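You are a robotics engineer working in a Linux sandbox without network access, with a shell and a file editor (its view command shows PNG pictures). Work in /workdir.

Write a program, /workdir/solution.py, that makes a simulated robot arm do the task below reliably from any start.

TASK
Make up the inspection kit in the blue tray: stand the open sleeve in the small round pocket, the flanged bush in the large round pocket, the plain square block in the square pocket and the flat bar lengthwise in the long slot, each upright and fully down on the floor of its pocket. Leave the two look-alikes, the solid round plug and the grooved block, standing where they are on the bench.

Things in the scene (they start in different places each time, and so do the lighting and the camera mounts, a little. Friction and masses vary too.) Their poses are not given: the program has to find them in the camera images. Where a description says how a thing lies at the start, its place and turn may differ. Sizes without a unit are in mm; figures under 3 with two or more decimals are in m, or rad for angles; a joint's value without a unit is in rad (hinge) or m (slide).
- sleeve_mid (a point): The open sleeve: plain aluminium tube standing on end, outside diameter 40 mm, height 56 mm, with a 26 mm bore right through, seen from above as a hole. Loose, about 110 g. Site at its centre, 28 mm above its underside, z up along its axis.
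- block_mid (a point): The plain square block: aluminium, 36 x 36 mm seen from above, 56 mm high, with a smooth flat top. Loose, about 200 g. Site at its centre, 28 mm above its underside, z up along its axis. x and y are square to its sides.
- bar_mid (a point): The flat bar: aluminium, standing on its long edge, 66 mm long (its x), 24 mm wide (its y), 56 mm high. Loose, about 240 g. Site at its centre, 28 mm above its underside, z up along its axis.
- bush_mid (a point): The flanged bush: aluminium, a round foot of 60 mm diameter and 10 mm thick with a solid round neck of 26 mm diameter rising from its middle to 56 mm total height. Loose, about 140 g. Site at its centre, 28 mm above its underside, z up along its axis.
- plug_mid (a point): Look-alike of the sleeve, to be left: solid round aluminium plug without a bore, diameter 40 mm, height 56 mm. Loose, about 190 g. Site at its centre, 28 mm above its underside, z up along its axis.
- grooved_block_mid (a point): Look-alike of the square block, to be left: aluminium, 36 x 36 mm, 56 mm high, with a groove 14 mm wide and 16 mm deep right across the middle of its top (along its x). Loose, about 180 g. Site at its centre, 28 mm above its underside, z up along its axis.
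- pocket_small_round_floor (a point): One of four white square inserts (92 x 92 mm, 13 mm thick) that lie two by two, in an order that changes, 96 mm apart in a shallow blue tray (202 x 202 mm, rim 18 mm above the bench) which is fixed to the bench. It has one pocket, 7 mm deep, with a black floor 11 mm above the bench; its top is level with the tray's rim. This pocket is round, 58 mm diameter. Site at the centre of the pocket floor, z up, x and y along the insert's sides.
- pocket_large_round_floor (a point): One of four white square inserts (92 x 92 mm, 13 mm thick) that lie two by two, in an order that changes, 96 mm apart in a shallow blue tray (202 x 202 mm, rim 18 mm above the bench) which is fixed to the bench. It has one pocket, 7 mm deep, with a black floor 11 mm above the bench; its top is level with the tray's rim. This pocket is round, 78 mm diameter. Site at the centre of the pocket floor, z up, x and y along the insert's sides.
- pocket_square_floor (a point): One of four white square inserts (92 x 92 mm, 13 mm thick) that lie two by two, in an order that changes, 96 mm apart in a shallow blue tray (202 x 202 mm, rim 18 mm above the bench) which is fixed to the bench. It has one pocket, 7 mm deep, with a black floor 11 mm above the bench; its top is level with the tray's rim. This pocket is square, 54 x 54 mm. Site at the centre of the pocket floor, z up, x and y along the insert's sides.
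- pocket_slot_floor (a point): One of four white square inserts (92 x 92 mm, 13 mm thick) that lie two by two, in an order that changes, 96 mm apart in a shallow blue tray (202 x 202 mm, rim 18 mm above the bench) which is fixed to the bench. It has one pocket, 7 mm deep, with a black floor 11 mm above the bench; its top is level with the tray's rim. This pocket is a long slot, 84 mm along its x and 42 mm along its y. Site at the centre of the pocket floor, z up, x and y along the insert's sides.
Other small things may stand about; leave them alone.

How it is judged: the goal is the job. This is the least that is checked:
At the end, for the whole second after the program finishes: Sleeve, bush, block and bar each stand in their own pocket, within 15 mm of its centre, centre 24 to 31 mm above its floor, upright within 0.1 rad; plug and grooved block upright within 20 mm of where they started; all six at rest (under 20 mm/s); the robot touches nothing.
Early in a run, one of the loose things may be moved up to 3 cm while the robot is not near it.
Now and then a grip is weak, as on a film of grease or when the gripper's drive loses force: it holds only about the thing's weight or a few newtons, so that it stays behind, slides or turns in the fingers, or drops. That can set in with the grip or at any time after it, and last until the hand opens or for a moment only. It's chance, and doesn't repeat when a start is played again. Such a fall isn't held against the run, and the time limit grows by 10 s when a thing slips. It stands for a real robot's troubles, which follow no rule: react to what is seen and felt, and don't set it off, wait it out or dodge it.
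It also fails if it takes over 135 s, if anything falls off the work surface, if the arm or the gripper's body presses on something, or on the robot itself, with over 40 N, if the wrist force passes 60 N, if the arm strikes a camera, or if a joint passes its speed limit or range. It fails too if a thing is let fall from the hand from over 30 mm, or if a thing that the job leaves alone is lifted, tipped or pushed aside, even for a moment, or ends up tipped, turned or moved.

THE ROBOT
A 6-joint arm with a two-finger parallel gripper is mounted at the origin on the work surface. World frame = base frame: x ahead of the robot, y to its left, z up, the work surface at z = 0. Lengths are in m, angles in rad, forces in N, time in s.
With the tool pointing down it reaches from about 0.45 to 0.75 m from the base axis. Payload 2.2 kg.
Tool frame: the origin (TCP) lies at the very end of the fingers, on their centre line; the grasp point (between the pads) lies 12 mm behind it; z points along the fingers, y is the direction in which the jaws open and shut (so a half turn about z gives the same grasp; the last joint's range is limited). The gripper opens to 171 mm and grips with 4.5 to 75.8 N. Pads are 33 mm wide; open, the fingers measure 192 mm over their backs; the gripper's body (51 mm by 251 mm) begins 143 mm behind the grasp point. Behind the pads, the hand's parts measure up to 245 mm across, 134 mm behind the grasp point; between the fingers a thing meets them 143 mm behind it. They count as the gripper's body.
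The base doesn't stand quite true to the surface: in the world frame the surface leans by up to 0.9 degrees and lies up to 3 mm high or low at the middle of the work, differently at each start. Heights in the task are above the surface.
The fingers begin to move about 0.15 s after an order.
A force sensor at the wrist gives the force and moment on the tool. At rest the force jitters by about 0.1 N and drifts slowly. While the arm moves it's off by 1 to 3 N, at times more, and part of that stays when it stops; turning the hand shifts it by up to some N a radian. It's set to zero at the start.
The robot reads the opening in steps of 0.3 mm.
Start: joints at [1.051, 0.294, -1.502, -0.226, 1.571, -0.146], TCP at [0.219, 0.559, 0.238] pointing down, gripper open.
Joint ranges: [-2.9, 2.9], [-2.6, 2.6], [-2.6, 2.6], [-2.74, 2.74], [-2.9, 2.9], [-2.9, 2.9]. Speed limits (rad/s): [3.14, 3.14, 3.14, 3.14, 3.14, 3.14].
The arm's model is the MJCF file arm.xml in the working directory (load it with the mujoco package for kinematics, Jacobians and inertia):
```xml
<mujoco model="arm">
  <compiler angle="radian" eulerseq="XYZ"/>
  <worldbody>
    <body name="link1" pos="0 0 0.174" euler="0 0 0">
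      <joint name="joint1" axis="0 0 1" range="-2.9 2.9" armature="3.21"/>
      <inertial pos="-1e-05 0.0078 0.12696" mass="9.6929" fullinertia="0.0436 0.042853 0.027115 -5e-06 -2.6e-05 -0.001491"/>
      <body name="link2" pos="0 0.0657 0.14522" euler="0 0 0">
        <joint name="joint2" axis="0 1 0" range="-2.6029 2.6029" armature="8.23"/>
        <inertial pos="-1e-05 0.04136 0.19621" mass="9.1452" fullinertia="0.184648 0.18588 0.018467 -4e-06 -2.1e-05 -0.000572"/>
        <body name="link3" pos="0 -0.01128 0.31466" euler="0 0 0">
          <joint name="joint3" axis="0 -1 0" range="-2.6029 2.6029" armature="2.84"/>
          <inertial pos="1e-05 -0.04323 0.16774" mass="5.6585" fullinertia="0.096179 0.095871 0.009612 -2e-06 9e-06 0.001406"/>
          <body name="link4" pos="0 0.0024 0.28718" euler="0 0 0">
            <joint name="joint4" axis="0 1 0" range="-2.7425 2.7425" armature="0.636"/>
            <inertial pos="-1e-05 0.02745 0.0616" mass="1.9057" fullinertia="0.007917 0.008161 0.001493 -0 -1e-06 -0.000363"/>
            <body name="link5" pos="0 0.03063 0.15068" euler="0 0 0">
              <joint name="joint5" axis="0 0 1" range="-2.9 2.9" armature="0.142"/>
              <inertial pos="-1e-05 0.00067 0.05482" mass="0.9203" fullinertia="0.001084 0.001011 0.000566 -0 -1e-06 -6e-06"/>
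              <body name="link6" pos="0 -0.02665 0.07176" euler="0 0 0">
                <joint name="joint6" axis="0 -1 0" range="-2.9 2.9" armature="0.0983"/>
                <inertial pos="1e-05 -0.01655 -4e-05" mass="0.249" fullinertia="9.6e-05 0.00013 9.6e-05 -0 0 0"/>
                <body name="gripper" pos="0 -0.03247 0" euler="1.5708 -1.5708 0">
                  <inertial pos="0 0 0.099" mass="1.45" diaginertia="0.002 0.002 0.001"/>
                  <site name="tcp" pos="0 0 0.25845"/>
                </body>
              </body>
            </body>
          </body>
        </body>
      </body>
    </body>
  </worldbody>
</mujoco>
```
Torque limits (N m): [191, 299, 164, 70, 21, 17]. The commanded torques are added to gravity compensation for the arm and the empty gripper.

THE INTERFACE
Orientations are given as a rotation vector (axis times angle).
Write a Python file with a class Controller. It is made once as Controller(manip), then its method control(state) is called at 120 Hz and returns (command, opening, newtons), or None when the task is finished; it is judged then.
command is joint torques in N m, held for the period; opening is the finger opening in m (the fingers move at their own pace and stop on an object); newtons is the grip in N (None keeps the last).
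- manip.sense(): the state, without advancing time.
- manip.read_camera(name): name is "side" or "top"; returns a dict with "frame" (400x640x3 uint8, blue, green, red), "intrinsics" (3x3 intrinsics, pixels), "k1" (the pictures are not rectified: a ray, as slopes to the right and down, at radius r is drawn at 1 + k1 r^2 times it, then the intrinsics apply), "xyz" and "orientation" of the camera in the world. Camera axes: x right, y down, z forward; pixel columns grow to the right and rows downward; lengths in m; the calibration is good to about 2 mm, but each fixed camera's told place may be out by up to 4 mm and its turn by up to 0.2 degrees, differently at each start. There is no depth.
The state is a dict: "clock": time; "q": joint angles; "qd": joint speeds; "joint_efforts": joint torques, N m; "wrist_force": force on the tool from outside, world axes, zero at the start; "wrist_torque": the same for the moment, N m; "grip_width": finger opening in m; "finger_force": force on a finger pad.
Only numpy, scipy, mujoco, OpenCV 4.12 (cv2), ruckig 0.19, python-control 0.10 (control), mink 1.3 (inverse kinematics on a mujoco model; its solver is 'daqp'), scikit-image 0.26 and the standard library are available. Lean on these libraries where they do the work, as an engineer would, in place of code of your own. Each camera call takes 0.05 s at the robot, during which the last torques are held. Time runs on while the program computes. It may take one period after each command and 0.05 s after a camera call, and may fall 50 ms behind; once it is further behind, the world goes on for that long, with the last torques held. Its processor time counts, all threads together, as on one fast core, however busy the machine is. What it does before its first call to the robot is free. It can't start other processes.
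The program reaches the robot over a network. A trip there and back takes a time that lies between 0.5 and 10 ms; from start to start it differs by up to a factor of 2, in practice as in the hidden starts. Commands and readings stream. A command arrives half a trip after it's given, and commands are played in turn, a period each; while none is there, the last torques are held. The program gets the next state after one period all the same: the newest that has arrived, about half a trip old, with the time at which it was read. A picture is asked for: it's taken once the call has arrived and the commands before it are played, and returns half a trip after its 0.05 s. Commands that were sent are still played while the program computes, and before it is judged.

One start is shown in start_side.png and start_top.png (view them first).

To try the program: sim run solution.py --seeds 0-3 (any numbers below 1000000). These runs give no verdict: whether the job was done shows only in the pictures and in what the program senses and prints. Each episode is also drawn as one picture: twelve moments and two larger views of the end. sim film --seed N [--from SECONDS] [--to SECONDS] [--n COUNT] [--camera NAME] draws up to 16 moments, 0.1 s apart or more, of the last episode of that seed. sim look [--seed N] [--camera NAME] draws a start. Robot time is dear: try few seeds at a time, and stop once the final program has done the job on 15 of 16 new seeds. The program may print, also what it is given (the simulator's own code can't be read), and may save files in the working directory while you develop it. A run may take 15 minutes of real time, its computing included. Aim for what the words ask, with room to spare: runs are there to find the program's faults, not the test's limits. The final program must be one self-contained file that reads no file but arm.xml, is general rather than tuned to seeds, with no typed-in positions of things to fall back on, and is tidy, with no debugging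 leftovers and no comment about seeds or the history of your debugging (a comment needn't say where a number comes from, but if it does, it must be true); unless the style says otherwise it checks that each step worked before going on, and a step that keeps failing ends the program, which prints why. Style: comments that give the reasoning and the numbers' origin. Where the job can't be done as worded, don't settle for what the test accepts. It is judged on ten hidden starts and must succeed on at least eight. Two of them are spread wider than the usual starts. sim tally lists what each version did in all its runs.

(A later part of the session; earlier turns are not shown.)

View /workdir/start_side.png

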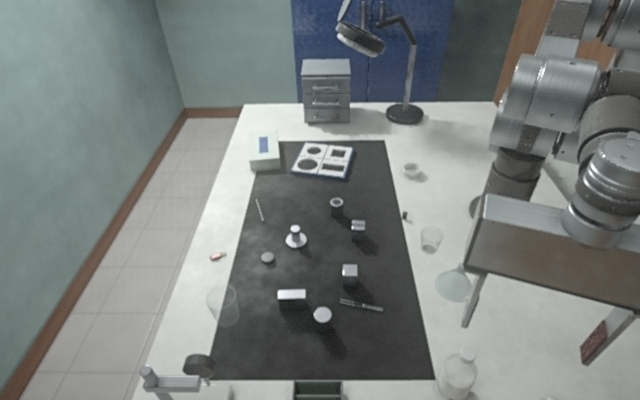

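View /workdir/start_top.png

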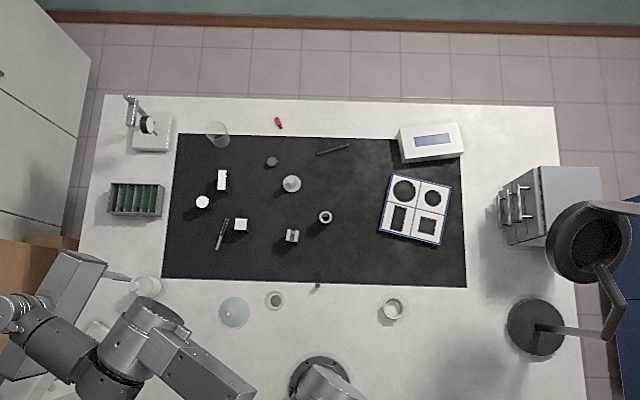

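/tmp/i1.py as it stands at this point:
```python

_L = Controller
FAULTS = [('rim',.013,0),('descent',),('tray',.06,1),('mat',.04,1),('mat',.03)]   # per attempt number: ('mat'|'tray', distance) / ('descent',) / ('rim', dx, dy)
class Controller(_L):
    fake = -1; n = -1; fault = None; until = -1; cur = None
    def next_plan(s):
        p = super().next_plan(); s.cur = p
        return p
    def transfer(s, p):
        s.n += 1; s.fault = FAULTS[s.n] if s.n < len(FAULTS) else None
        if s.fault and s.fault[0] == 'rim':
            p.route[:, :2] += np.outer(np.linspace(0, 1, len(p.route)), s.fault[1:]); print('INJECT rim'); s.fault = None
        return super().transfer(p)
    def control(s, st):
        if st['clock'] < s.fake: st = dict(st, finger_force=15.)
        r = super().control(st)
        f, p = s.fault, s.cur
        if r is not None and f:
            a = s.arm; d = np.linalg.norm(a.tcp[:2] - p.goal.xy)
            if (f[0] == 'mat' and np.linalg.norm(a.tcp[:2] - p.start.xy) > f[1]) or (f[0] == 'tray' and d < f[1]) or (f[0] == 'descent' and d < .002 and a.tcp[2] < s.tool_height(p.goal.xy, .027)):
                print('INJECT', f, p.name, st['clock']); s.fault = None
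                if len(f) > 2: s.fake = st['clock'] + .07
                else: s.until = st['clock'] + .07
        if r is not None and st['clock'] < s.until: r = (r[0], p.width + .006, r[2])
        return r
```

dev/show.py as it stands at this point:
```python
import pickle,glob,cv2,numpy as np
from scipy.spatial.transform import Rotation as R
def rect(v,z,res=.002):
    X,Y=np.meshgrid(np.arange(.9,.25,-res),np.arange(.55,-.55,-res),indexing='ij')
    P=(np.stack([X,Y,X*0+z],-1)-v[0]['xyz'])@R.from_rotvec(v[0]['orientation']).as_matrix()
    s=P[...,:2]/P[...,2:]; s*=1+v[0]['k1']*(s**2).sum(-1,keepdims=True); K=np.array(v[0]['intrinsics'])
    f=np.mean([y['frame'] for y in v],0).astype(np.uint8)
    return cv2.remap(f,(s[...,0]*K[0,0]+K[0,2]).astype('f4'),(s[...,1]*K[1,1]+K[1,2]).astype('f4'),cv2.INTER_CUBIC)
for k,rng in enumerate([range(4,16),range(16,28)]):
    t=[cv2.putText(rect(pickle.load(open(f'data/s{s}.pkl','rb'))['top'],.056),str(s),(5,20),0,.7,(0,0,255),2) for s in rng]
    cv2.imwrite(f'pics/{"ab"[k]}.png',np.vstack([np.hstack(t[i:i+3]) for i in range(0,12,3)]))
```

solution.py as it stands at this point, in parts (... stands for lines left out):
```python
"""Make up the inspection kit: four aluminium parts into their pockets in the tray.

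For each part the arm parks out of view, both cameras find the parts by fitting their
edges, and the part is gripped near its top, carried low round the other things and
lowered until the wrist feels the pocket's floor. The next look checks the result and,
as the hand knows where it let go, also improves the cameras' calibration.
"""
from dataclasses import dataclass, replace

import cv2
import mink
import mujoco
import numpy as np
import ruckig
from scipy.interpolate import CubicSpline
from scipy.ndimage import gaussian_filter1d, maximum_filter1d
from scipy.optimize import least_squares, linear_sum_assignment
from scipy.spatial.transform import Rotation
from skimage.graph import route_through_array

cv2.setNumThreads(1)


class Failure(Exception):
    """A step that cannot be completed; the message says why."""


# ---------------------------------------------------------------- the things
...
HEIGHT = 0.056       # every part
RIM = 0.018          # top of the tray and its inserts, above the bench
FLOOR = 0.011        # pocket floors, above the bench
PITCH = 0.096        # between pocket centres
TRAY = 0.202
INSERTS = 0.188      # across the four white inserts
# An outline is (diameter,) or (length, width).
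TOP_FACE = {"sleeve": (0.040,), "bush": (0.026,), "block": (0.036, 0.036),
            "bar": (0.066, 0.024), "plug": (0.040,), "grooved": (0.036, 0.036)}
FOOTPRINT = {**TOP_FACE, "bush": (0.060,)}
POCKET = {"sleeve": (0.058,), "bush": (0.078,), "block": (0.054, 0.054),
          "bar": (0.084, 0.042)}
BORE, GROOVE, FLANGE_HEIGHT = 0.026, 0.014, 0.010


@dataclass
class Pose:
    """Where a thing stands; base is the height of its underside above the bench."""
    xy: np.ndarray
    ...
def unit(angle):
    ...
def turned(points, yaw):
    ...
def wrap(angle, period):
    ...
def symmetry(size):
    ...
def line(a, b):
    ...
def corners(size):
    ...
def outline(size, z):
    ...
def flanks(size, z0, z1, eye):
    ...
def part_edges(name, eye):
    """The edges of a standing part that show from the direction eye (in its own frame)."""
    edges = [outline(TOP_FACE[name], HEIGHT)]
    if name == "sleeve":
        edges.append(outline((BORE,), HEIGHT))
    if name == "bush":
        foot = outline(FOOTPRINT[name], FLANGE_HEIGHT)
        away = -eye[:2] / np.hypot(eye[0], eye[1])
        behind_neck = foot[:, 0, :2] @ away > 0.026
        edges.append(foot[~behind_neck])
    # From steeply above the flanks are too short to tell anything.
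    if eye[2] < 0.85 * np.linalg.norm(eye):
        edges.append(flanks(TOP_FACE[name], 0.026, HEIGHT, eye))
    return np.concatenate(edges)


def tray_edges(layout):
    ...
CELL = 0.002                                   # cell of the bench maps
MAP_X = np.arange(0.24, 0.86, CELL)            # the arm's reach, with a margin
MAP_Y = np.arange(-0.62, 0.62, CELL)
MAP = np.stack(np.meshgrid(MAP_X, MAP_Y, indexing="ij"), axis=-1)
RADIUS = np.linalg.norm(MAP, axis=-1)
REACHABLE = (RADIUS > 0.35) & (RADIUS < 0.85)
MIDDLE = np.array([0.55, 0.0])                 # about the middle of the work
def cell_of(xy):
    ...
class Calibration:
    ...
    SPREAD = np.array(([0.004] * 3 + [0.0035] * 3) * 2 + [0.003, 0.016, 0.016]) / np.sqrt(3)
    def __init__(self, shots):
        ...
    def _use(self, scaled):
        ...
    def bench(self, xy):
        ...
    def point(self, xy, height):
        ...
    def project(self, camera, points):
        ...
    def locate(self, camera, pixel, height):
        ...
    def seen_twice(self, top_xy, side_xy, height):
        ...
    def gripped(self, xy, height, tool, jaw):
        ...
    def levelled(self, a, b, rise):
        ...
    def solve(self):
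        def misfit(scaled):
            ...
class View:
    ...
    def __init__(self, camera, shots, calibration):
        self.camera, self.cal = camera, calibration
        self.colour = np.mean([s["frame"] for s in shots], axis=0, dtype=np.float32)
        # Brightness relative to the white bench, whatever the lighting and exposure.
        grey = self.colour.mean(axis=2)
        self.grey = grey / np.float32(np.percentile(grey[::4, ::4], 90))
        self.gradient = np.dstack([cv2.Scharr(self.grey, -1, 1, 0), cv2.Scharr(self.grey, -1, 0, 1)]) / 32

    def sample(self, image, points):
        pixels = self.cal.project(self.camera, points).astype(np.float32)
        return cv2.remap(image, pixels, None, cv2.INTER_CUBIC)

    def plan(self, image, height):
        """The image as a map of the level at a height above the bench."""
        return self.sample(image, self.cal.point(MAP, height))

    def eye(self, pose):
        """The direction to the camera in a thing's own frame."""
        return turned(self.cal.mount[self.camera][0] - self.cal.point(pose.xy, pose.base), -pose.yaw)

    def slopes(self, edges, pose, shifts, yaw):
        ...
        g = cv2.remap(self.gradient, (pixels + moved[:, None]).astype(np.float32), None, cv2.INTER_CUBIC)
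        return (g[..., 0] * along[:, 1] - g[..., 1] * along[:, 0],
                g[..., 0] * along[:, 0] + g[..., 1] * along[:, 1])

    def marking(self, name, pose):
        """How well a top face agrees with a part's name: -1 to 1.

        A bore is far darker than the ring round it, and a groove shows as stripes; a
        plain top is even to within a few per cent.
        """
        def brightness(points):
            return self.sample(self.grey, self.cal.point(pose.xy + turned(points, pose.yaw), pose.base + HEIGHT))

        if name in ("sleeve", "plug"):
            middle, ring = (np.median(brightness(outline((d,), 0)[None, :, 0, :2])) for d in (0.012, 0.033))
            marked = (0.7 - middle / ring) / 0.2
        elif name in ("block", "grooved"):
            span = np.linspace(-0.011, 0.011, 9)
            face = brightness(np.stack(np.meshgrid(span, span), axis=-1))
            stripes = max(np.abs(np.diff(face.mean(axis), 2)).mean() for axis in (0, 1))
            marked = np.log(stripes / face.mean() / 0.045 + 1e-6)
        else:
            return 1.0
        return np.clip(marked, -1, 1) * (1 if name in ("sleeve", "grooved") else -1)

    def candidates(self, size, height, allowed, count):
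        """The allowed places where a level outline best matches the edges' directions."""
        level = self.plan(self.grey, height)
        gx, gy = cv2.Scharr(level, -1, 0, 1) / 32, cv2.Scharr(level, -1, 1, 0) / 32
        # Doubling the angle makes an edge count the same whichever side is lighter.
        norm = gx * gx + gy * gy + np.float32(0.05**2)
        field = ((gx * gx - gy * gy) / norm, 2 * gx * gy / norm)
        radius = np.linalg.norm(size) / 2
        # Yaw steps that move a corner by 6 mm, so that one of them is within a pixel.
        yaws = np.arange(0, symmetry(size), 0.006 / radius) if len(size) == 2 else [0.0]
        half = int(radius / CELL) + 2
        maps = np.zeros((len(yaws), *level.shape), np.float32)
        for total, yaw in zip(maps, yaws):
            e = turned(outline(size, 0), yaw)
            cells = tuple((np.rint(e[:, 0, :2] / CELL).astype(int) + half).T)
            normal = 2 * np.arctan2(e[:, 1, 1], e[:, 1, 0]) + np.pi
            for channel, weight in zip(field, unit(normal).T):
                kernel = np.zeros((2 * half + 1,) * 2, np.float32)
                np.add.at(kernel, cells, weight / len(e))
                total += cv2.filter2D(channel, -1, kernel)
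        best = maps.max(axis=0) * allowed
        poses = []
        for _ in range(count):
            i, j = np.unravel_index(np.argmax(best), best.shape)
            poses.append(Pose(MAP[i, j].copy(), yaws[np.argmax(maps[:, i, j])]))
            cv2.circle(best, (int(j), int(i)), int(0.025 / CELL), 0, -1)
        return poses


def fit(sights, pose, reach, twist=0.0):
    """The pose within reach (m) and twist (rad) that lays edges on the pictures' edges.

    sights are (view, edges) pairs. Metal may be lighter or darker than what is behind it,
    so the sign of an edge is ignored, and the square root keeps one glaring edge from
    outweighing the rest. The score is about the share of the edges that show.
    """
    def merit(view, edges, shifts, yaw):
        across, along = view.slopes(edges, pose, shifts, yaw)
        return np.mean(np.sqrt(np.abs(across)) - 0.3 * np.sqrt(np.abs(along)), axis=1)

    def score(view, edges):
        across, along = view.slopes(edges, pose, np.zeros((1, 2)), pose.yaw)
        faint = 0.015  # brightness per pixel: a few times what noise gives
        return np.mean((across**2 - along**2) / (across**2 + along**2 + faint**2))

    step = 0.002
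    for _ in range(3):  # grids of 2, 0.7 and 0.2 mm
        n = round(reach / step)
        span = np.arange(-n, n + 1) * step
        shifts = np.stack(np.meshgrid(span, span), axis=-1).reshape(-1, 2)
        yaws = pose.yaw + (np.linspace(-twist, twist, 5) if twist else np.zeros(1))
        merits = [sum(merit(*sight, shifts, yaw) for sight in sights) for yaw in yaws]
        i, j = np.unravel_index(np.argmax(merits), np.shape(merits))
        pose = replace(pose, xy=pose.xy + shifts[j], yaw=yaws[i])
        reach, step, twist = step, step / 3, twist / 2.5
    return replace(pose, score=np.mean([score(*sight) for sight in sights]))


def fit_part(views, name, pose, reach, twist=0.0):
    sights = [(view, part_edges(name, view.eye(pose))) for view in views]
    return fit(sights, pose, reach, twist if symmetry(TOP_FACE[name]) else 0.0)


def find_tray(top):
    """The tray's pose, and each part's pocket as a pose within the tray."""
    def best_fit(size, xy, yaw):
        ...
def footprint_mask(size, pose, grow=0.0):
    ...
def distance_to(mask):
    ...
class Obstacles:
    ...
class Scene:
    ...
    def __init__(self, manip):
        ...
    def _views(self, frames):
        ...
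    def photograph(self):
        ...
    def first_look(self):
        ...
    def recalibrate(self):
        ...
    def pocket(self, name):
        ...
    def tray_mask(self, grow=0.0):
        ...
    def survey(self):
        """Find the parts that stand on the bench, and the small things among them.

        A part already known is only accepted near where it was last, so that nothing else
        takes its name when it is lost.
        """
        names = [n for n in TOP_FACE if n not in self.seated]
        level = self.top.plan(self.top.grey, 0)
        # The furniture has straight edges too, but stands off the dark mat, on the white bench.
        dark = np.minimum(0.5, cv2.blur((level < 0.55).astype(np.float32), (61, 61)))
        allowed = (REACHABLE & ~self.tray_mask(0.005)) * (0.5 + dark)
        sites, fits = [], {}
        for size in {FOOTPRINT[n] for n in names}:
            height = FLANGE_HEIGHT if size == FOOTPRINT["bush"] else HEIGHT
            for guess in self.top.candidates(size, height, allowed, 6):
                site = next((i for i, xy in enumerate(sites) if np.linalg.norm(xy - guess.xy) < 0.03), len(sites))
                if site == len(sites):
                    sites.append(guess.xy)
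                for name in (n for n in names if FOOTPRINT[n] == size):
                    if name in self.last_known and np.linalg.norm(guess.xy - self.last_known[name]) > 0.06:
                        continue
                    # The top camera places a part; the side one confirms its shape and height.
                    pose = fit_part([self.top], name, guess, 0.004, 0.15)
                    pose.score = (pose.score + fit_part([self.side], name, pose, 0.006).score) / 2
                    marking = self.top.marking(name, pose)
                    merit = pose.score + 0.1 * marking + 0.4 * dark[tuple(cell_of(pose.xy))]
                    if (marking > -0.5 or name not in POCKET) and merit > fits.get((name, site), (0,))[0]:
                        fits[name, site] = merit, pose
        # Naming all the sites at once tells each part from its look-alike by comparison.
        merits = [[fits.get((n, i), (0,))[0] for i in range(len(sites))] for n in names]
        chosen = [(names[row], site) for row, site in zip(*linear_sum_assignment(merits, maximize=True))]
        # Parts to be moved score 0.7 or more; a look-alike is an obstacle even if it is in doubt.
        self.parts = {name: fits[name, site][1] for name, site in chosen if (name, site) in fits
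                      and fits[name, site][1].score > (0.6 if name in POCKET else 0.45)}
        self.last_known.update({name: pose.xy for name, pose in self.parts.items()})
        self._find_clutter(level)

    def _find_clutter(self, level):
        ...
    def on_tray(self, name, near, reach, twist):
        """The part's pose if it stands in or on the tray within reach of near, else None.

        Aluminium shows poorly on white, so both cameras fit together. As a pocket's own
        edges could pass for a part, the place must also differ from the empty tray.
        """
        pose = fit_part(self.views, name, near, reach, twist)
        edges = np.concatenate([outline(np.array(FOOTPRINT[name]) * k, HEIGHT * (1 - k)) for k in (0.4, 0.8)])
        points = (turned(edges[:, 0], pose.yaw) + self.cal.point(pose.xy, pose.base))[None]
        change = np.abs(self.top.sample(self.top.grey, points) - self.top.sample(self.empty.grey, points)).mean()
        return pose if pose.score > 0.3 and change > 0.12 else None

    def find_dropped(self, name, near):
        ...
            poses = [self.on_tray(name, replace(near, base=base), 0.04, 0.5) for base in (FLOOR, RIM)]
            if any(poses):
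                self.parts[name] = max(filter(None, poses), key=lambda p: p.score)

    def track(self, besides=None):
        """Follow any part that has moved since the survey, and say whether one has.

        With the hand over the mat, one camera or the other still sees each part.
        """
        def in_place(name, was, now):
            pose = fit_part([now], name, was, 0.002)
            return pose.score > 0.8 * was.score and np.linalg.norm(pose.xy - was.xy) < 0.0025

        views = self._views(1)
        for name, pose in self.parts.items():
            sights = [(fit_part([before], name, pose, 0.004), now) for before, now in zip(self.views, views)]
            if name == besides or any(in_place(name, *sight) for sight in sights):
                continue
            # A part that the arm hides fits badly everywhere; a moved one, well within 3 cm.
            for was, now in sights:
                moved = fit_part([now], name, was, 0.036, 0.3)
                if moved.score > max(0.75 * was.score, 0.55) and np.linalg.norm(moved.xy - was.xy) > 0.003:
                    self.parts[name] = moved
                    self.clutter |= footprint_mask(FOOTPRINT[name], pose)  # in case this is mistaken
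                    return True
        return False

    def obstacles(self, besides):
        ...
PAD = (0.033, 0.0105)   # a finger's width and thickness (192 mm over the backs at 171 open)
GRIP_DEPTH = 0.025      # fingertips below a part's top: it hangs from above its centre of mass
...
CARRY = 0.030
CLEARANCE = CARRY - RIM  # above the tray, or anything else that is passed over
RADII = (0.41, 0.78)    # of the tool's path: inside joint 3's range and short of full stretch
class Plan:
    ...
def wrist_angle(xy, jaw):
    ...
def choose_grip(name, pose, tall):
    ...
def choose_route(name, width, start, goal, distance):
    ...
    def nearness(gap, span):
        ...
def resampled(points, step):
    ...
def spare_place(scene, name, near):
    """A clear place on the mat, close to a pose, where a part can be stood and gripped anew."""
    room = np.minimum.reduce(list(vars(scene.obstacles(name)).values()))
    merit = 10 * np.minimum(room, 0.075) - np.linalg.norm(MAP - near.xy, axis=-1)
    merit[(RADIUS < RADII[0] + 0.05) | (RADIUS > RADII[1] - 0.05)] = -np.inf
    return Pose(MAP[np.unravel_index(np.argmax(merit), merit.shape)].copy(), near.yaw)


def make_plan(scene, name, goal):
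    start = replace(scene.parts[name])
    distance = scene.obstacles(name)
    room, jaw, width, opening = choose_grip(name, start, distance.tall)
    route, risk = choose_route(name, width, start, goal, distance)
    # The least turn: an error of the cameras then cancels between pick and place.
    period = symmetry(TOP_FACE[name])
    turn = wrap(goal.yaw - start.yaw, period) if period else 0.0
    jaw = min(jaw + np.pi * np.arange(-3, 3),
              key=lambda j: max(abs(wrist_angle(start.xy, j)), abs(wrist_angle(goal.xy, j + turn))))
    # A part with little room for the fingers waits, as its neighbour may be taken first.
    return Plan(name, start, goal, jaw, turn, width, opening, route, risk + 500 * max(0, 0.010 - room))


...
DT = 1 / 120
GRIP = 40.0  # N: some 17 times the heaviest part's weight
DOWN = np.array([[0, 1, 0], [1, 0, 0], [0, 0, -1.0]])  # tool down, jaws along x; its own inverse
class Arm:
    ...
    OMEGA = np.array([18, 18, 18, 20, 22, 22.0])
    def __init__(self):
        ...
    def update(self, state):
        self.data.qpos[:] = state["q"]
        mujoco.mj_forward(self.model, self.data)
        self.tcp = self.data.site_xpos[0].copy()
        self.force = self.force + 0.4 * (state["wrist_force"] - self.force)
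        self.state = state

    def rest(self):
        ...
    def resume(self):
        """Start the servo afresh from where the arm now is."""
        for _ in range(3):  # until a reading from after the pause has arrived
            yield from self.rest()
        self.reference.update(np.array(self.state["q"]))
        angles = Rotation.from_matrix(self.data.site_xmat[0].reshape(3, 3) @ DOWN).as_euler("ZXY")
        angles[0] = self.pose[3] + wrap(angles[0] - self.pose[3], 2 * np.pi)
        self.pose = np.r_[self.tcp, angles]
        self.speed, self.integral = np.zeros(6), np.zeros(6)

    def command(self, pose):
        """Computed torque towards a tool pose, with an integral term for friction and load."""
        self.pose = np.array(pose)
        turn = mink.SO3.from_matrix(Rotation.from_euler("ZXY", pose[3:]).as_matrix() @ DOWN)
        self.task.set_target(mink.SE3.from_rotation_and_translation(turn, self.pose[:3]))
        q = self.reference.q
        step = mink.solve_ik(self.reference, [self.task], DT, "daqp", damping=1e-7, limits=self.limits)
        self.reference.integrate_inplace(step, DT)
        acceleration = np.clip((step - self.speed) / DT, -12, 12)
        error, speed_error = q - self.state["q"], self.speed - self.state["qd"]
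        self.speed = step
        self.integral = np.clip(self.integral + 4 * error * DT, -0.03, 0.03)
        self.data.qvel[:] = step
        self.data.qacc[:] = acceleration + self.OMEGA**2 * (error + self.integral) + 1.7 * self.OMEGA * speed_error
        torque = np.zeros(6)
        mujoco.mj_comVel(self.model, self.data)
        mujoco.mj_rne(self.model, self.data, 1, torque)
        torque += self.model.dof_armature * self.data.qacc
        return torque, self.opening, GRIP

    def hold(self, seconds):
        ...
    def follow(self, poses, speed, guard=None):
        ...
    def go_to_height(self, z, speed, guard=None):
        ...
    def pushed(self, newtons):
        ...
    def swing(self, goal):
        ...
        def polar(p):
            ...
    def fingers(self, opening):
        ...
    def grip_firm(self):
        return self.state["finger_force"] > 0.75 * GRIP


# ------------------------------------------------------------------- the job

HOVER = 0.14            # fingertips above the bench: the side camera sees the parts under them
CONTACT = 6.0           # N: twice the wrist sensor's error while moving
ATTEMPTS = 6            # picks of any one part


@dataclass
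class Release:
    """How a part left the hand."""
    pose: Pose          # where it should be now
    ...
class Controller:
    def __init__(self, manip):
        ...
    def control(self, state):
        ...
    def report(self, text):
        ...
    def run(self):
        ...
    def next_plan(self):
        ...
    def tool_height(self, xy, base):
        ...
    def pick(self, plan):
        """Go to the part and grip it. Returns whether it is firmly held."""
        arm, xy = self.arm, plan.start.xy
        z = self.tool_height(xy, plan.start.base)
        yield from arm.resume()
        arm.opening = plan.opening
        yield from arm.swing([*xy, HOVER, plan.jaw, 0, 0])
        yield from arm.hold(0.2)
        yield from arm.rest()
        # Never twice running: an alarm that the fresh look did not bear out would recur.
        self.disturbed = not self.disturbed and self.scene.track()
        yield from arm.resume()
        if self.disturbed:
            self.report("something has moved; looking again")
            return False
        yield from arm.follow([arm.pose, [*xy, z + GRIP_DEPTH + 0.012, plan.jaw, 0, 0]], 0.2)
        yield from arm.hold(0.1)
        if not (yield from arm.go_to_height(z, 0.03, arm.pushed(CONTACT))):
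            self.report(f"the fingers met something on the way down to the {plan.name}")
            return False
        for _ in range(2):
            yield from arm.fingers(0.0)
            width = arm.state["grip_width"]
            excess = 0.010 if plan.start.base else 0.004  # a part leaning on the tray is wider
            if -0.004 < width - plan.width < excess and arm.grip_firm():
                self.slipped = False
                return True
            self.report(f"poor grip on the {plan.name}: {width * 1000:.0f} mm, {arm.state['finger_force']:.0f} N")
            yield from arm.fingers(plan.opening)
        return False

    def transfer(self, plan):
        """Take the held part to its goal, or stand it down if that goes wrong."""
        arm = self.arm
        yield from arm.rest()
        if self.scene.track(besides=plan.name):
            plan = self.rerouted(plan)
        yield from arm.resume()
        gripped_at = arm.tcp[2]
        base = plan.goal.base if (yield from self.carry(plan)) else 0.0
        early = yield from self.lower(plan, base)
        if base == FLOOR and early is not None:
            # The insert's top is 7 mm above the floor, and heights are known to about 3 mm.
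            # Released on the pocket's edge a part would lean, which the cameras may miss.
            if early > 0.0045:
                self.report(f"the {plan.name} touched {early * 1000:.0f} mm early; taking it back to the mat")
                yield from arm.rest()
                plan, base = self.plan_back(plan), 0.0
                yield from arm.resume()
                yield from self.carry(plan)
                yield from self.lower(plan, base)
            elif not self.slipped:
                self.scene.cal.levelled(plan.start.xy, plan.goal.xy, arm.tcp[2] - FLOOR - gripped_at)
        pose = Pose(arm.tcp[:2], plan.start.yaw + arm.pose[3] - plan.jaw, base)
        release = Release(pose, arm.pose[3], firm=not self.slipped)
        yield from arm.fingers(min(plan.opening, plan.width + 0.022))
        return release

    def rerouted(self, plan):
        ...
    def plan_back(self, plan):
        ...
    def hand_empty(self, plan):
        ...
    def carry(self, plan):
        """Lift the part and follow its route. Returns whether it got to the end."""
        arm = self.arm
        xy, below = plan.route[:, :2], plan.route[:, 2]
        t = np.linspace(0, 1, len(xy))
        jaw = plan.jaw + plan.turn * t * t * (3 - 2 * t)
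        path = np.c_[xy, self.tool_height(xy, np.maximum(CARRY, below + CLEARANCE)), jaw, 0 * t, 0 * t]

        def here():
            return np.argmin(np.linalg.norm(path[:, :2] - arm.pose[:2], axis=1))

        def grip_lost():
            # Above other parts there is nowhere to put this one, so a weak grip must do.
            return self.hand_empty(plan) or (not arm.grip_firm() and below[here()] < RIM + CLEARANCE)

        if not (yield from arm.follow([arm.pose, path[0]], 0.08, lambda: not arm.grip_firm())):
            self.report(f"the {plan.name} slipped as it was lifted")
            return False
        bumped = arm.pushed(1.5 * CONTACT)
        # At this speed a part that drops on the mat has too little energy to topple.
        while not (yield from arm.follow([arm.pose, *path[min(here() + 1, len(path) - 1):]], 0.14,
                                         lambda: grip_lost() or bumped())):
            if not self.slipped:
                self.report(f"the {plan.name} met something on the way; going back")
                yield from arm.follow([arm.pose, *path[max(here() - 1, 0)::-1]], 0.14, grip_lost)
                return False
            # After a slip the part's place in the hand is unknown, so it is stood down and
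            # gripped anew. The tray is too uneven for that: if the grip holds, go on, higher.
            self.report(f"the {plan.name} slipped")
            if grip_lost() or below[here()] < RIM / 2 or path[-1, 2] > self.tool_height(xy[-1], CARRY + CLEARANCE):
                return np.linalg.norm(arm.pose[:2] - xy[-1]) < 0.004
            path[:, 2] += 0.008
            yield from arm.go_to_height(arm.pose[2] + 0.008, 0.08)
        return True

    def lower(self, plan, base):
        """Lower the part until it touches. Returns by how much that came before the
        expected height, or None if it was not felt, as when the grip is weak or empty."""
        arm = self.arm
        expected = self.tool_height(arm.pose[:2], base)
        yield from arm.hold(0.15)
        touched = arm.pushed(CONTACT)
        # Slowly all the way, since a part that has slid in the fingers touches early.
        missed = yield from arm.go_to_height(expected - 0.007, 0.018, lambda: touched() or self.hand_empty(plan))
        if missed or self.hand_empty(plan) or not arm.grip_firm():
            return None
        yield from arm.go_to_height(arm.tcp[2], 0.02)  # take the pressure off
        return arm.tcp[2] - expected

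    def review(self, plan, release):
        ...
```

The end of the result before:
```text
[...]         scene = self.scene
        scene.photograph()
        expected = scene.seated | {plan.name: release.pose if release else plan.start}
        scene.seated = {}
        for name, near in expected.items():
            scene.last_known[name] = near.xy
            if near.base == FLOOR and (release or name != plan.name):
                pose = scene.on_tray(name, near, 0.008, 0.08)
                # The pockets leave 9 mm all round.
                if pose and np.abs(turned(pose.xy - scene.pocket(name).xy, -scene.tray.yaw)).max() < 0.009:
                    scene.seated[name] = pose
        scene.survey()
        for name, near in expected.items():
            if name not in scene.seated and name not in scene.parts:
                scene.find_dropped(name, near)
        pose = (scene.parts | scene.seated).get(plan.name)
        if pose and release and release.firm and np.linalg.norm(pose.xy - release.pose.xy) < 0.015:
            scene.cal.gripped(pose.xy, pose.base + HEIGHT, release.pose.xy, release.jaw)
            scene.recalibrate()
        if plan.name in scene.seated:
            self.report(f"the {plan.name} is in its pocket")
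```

```bash
cd /workdir; python - <<'E'
s=open('solution.py').read()
def rep(a,b):
    global s
    assert s.count(a)==1,(s.count(a),a)
    s=s.replace(a,b)
def cut(a,b,new):
    global s
    i=s.index(a); j=s.index(b,i) if b else len(s)
    s=s[:i]+new+s[j:]
rep("BORE, GROOVE, FLANGE_HEIGHT = 0.026, 0.014, 0.010","BORE = 0.026         # of the sleeve\nFLANGE_HEIGHT = 0.010")
rep("cv2.setNumThreads(1)\n","cv2.setNumThreads(1)  # processor time counts over all threads, so more would gain nothing\n")
rep('''        self.colour = np.mean([s["frame"] for s in shots], axis=0, dtype=np.float32)
''','')
rep("grey = self.colour.mean(axis=2)",'grey = np.mean([s["frame"] for s in shots], axis=(0, 3), dtype=np.float32)')
rep('''    def sample(self, image, points):
        pixels = self.cal.project(self.camera, points).astype(np.float32)
        return cv2.remap(image, pixels''','''    def brightness(self, points):
        pixels = self.cal.project(self.camera, points).astype(np.float32)
        return cv2.remap(self.grey, pixels''')
rep('''    def plan(self, image, height):
        """The image as a map of the level at a height above the bench."""
        return self.sample(image, self''','''    def level(self, height):
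        """The picture as a map of the level at a height above the bench."""
        return self.brightness(self''')
rep("self.plan(self.grey, height)","self.level(height)")
rep("self.top.plan(self.top.grey, 0)","self.top.level(0)")
rep("self.top.sample(self.top.grey, points) - self.top.sample(self.empty.grey, points)","self.top.brightness(points) - self.empty.brightness(points)")
cut("        A bore is far darker","        else:\n            return 1.0",'''        In the top camera a bore has about 0.2 or less of its ring's brightness and the plug's
        middle over 0.8. Stripes are about 0.1 or more across a groove and 0.02 on a plain top.
        """
        def on_top(points):
            return self.brightness(self.cal.point(pose.xy + turned(points, pose.yaw), pose.base + HEIGHT))

        if name in ("sleeve", "plug"):
            middle, ring = (np.median(on_top(outline((d,), 0)[None, :, 0, :2])) for d in (0.012, 0.033))
            marked = (0.7 - middle / ring) / 0.2
        elif name in ("block", "grooved"):
            span = np.linspace(-0.011, 0.011, 9)  # two pixels inside the block's edges
            face = on_top(np.stack(np.meshgrid(span, span), axis=-1))
            stripes = max(np.abs(np.diff(face.mean(axis), 2)).mean() for axis in (0, 1))
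            marked = np.log(stripes / face.mean() / 0.045 + 1e-6)
''')
rep("    # From steeply above the flanks are too short to tell anything.\n","    # From steeply above the flanks are too short to tell anything. Their lower half is left\n    # out, as it may be hidden by a pocket, the bush's foot or a neighbour.\n")
rep("takes its name when it is lost.","takes its name when it is lost: within 6 cm, twice as far as it may have been moved.")
rep("        # The furniture has straight edges too, but stands off the dark mat, on the white bench.\n","        # The furniture has straight edges too, so places count more with dark mat round them.\n")
rep('''        edges = np.concatenate([outline(np.array(FOOTPRINT[name]) * k, HEIGHT * (1 - k)) for k in (0.4, 0.8)])
        points = (turned(edges[:, 0], pose.yaw)''','''        inside = np.concatenate([outline(np.array(FOOTPRINT[name]) * k, HEIGHT * (1 - k)) for k in (0.4, 0.8)])
        points = (turned(inside[:, 0], pose.yaw)''')
rep("        return pose if pose.score > 0.3 and","        # A seated part scores over 0.4 and changes the picture by about 0.3 or more; noise, by 0.02.\n        return pose if pose.score > 0.3 and")
rep('''            sights = [(fit_part([before], name, pose, 0.004), now) for before, now in zip(self.views, views)]
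            if name == besides or any(''','''            if name == besides:
                continue
            sights = [(fit_part([before], name, pose, 0.004), now) for before, now in zip(self.views, views)]
            if any(''')
rep("well within 3 cm.","well, 3 cm off at most.")
rep("With the hand over the mat, one camera or the other still sees each part.","The arm may be over the mat: what it hides from one camera the other mostly sees.")
cut("    # The least turn: an error","    # A part with little room",'''
    def awkwardness(choice):
        # The least turn is best, as an error of the cameras then cancels between pick and
        # place, but joint 6 must keep 0.5 rad of its 2.9 for detours on the way.
        jaw, turn = choice
        wrist = max(abs(wrist_angle(start.xy, jaw)), abs(wrist_angle(goal.xy, jaw + turn)))
        return abs(turn) + 0.1 * wrist + 20 * max(0, wrist - 2.4)

    period = symmetry(TOP_FACE[name])
    turns = wrap(goal.yaw - start.yaw, period) + period * np.arange(-1, 2) if period else [0.0]
    jaw, turn = min(product(jaw + np.pi * np.arange(-3, 3), turns), key=awkwardness)
''')
rep("import dataclass, replace\n","import dataclass, replace\nfrom itertools import product\n")
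rep("        yield from arm.fingers(min(plan.opening, plan.width + 0.022))","        yield from arm.fingers(plan.width + 0.014)  # 7 mm a side: within the route's margin")
rep("    merit = 10 * np.minimum(room, 0.075)","    # 75 mm of room takes the open fingers with a margin; beyond that, nearer is better.\n    merit = 10 * np.minimum(room, 0.075)")
rep("        self.data.qvel[:] = step\n","        self.data.qvel[:] = step\n        # 1.7 is a damping ratio of 0.85.\n")
rep("self.force = self.force + 0.4 * (state[\"wrist_force\"] - self.force)","self.force = self.force + 0.4 * (state[\"wrist_force\"] - self.force)  # smoothed over 20 ms")
rep("        yield from arm.follow([arm.pose, [*xy, z + GRIP_DEPTH","        # Briskly to 12 mm above the part's top, then slowly enough to stop at a touch.\n        yield from arm.follow([arm.pose, [*xy, z + GRIP_DEPTH")
cut("        # At this speed a part that drops","    def lower(",'''        for _ in range(3):
            ahead = path[min(here() + 1, len(path) - 1):]
            if (yield from arm.follow([arm.pose, *ahead], CARRY_SPEED, lambda: grip_lost() or bumped())):
                return True
            if not self.slipped:
                self.report(f"the {plan.name} met something on the way; going back")
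                yield from arm.follow([arm.pose, *path[max(here() - 1, 0)::-1]], CARRY_SPEED, grip_lost)
                return False
            # After a slip the part's place in the hand is unknown, so it is stood down and
            # gripped anew. The tray is too uneven for that: there, if the grip holds, the
            # hand goes on, higher by more than the few mm that a part slides in a moment.
            self.report(f"the {plan.name} slipped")
            if grip_lost() or below[here()] < RIM / 2:
                break
            path[:, 2] += 0.008
            yield from arm.go_to_height(arm.pose[2] + 0.008, 0.08)
        return np.linalg.norm(arm.pose[:2] - xy[-1]) < 0.004  # stopped, but above the goal

''')
rep("ATTEMPTS = 6 ","# m/s. Dropped at this speed the bar, the least stable part, has under half the energy\n# needed to raise its centre the 2.5 mm over its edge.\nCARRY_SPEED = 0.14\nATTEMPTS = 6 ")
open('solution.py','w').write(s)
E
cat > /tmp/i1.py <<'E'

_L = Controller
class Controller(_L):
    n = -1
    def carry(s, p):
        s.n += 1
        if s.n == 0:
            p.route[:, :2] += np.outer(np.linspace(0, 1, len(p.route)), [.013, 0]); print('INJECT rim')
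        if s.n == 3:
            t = np.linspace(0, 1, 300); xy = p.start.xy + np.outer(t, p.goal.xy - p.start.xy)
            d = s.scene.obstacles(p.name); under = np.where(d.tall[tuple(cell_of(xy).T)] < .045, .067, .018); under[100:140] = .067
            xy = resampled(np.c_[xy], CELL); under = np.interp(np.linspace(0, 1, len(xy)), t, under)
            under = gaussian_filter1d(maximum_filter1d(under, 21, mode="nearest"), 5, mode="nearest")
            p.route = resampled(np.c_[xy, under], .01); print('INJECT hop')
        return super().carry(p)
E
cat solution.py dev/logger.py /tmp/i1.py > inj1.py; sim run inj1.py --seeds 13
# offline: identity on the recorded starts, also darkened and noisier
cat > dev/t7.py <<'E'
import sys,pickle,time; sys.path.insert(0,'.')
from solution import *
rng=np.random.default_rng(0)
class M:
    def __init__(s,d,g): s.d=d; s.i=0; s.g=g
    def read_camera(s,c):
        s.i+=1; r=dict(s.d[c][s.i%3])
        if s.g: r['frame']=(255*(r['frame']/255)**s.g[0]*s.g[1]+rng.normal(0,s.g[2],r['frame'].shape)).clip(0,255).astype('u1')
        return r
for s in range(28):
    d=pickle.load(open(f'data/s{s}.pkl','rb')); o=[]
    for g in(None,(1.2,.5,3),(.8,1.25,3)):
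        C=Controller(M(d,g)); sc=C.scene; sc.first_look(); sc.survey()
        if g is None: ref=sc.parts; P=[make_plan(sc,n,sc.pocket(n)) for n in POCKET]; q6=max(max(abs(wrist_angle(p.start.xy,p.jaw)),abs(wrist_angle(p.goal.xy,p.jaw+p.turn))) for p in P)
        o.append('%d %.2f %.1f'%(len(sc.parts),min(sc.parts[n].score for n in POCKET if n in sc.parts),1e3*max(np.linalg.norm(p.xy-ref[n].xy) for n,p in sc.parts.items())))
    print(s,' | '.join(o),'q6 %.2f'%q6)
E
python dev/t7.py
```

```text
seed 13: ran (116.39 s, 4.12 s of it while the program computed)
  peaks (forces smoothed over 0.04 s; joint_speed as a share of its limit): {'wrist_N': 6.51, 'joint_speed': 0.35}
  printed:
    log 8e2b0d
      0.0 s: fetching the bush
      4.6 s: something has moved; looking again
      7.5 s: fetching the bush
    INJECT rim
     18.5 s: the bush touched 7 mm early; taking it back to the mat
     26.6 s: fetching the bush
     41.4 s: the bush is in its pocket
     41.4 s: fetching the bar
    INJECT hop
     56.6 s: the bar is in its pocket
     56.6 s: fetching the block
     62.1 s: the block slipped as it was lifted
     66.7 s: fetching the block
     77.1 s: the block slipped
     82.8 s: fetching the block
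     98.5 s: the block is in its pocket
     98.5 s: fetching the sleeve
    114.6 s: the sleeve is in its pocket
    114.6 s: the kit is complete
seed 13 drawn, picture: /workdir/pics/film_43_13.png
1 run
0 6 0.81 0.0 | 6 0.81 0.5 | 6 0.82 0.5 q6 1.91
1 6 0.84 0.0 | 6 0.85 0.5 | 6 0.84 0.5 q6 2.03
2 6 0.80 0.0 | 6 0.81 0.5 | 6 0.74 0.5 q6 2.21
3 6 0.78 0.0 | 6 0.79 0.5 | 6 0.78 0.7 q6 2.28
4 6 0.72 0.0 | 6 0.73 0.5 | 6 0.72 0.3 q6 1.94
5 6 0.79 0.0 | 6 0.78 0.5 | 6 0.80 0.5 q6 1.73
6 6 0.82 0.0 | 6 0.81 0.2 | 6 0.82 0.3 q6 2.05
7 6 0.80 0.0 | 6 0.80 0.5 | 6 0.80 0.2 q6 1.90
8 6 0.82 0.0 | 6 0.83 0.2 | 6 0.83 0.2 q6 2.20
9 6 0.79 0.0 | 6 0.81 0.4 | 6 0.80 0.4 q6 1.77
10 6 0.80 0.0 | 6 0.79 0.5 | 6 0.80 0.4 q6 2.03
11 6 0.79 0.0 | 6 0.80 0.5 | 6 0.79 0.4 q6 1.97
12 6 0.75 0.0 | 6 0.75 0.5 | 6 0.68 0.6 q6 1.71
13 6 0.74 0.0 | 6 0.73 0.3 | 6 0.73 0.5 q6 1.82
14 6 0.83 0.0 | 6 0.84 0.3 | 6 0.83 0.5 q6 1.90
15 6 0.81 0.0 | 6 0.80 0.3 | 6 0.71 495.4 q6 1.74
16 6 0.75 0.0 | 6 0.83 0.3 | 6 0.67 0.7 q6 2.06
17 6 0.74 0.0 | 6 0.75 0.3 | 6 0.75 0.4 q6 1.87
18 6 0.75 0.0 | 6 0.75 0.5 | 6 0.74 0.3 q6 1.93
19 6 0.81 0.0 | 6 0.81 0.3 | 6 0.67 0.3 q6 1.80
20 6 0.82 0.0 | 6 0.82 0.2 | 6 0.82 0.5 q6 2.16
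21 6 0.77 0.0 | 6 0.77 0.9 | 6 0.78 0.7 q6 1.83
22 6 0.79 0.0 | 6 0.80 0.3 | 6 0.80 0.3 q6 2.13
Traceback (most recent call last):
  File "/workdir/dev/t7.py", line 13, in <module>
    C=Controller(M(d,g)); sc=C.scene; sc.first_look(); sc.survey()
                                      ~~~~~~~~~~~~~^^
  File "/workdir/solution.py", line 406, in first_look
    raise Failure("the tray is not to be seen")
solution.Failure: the tray is not to be seen
```

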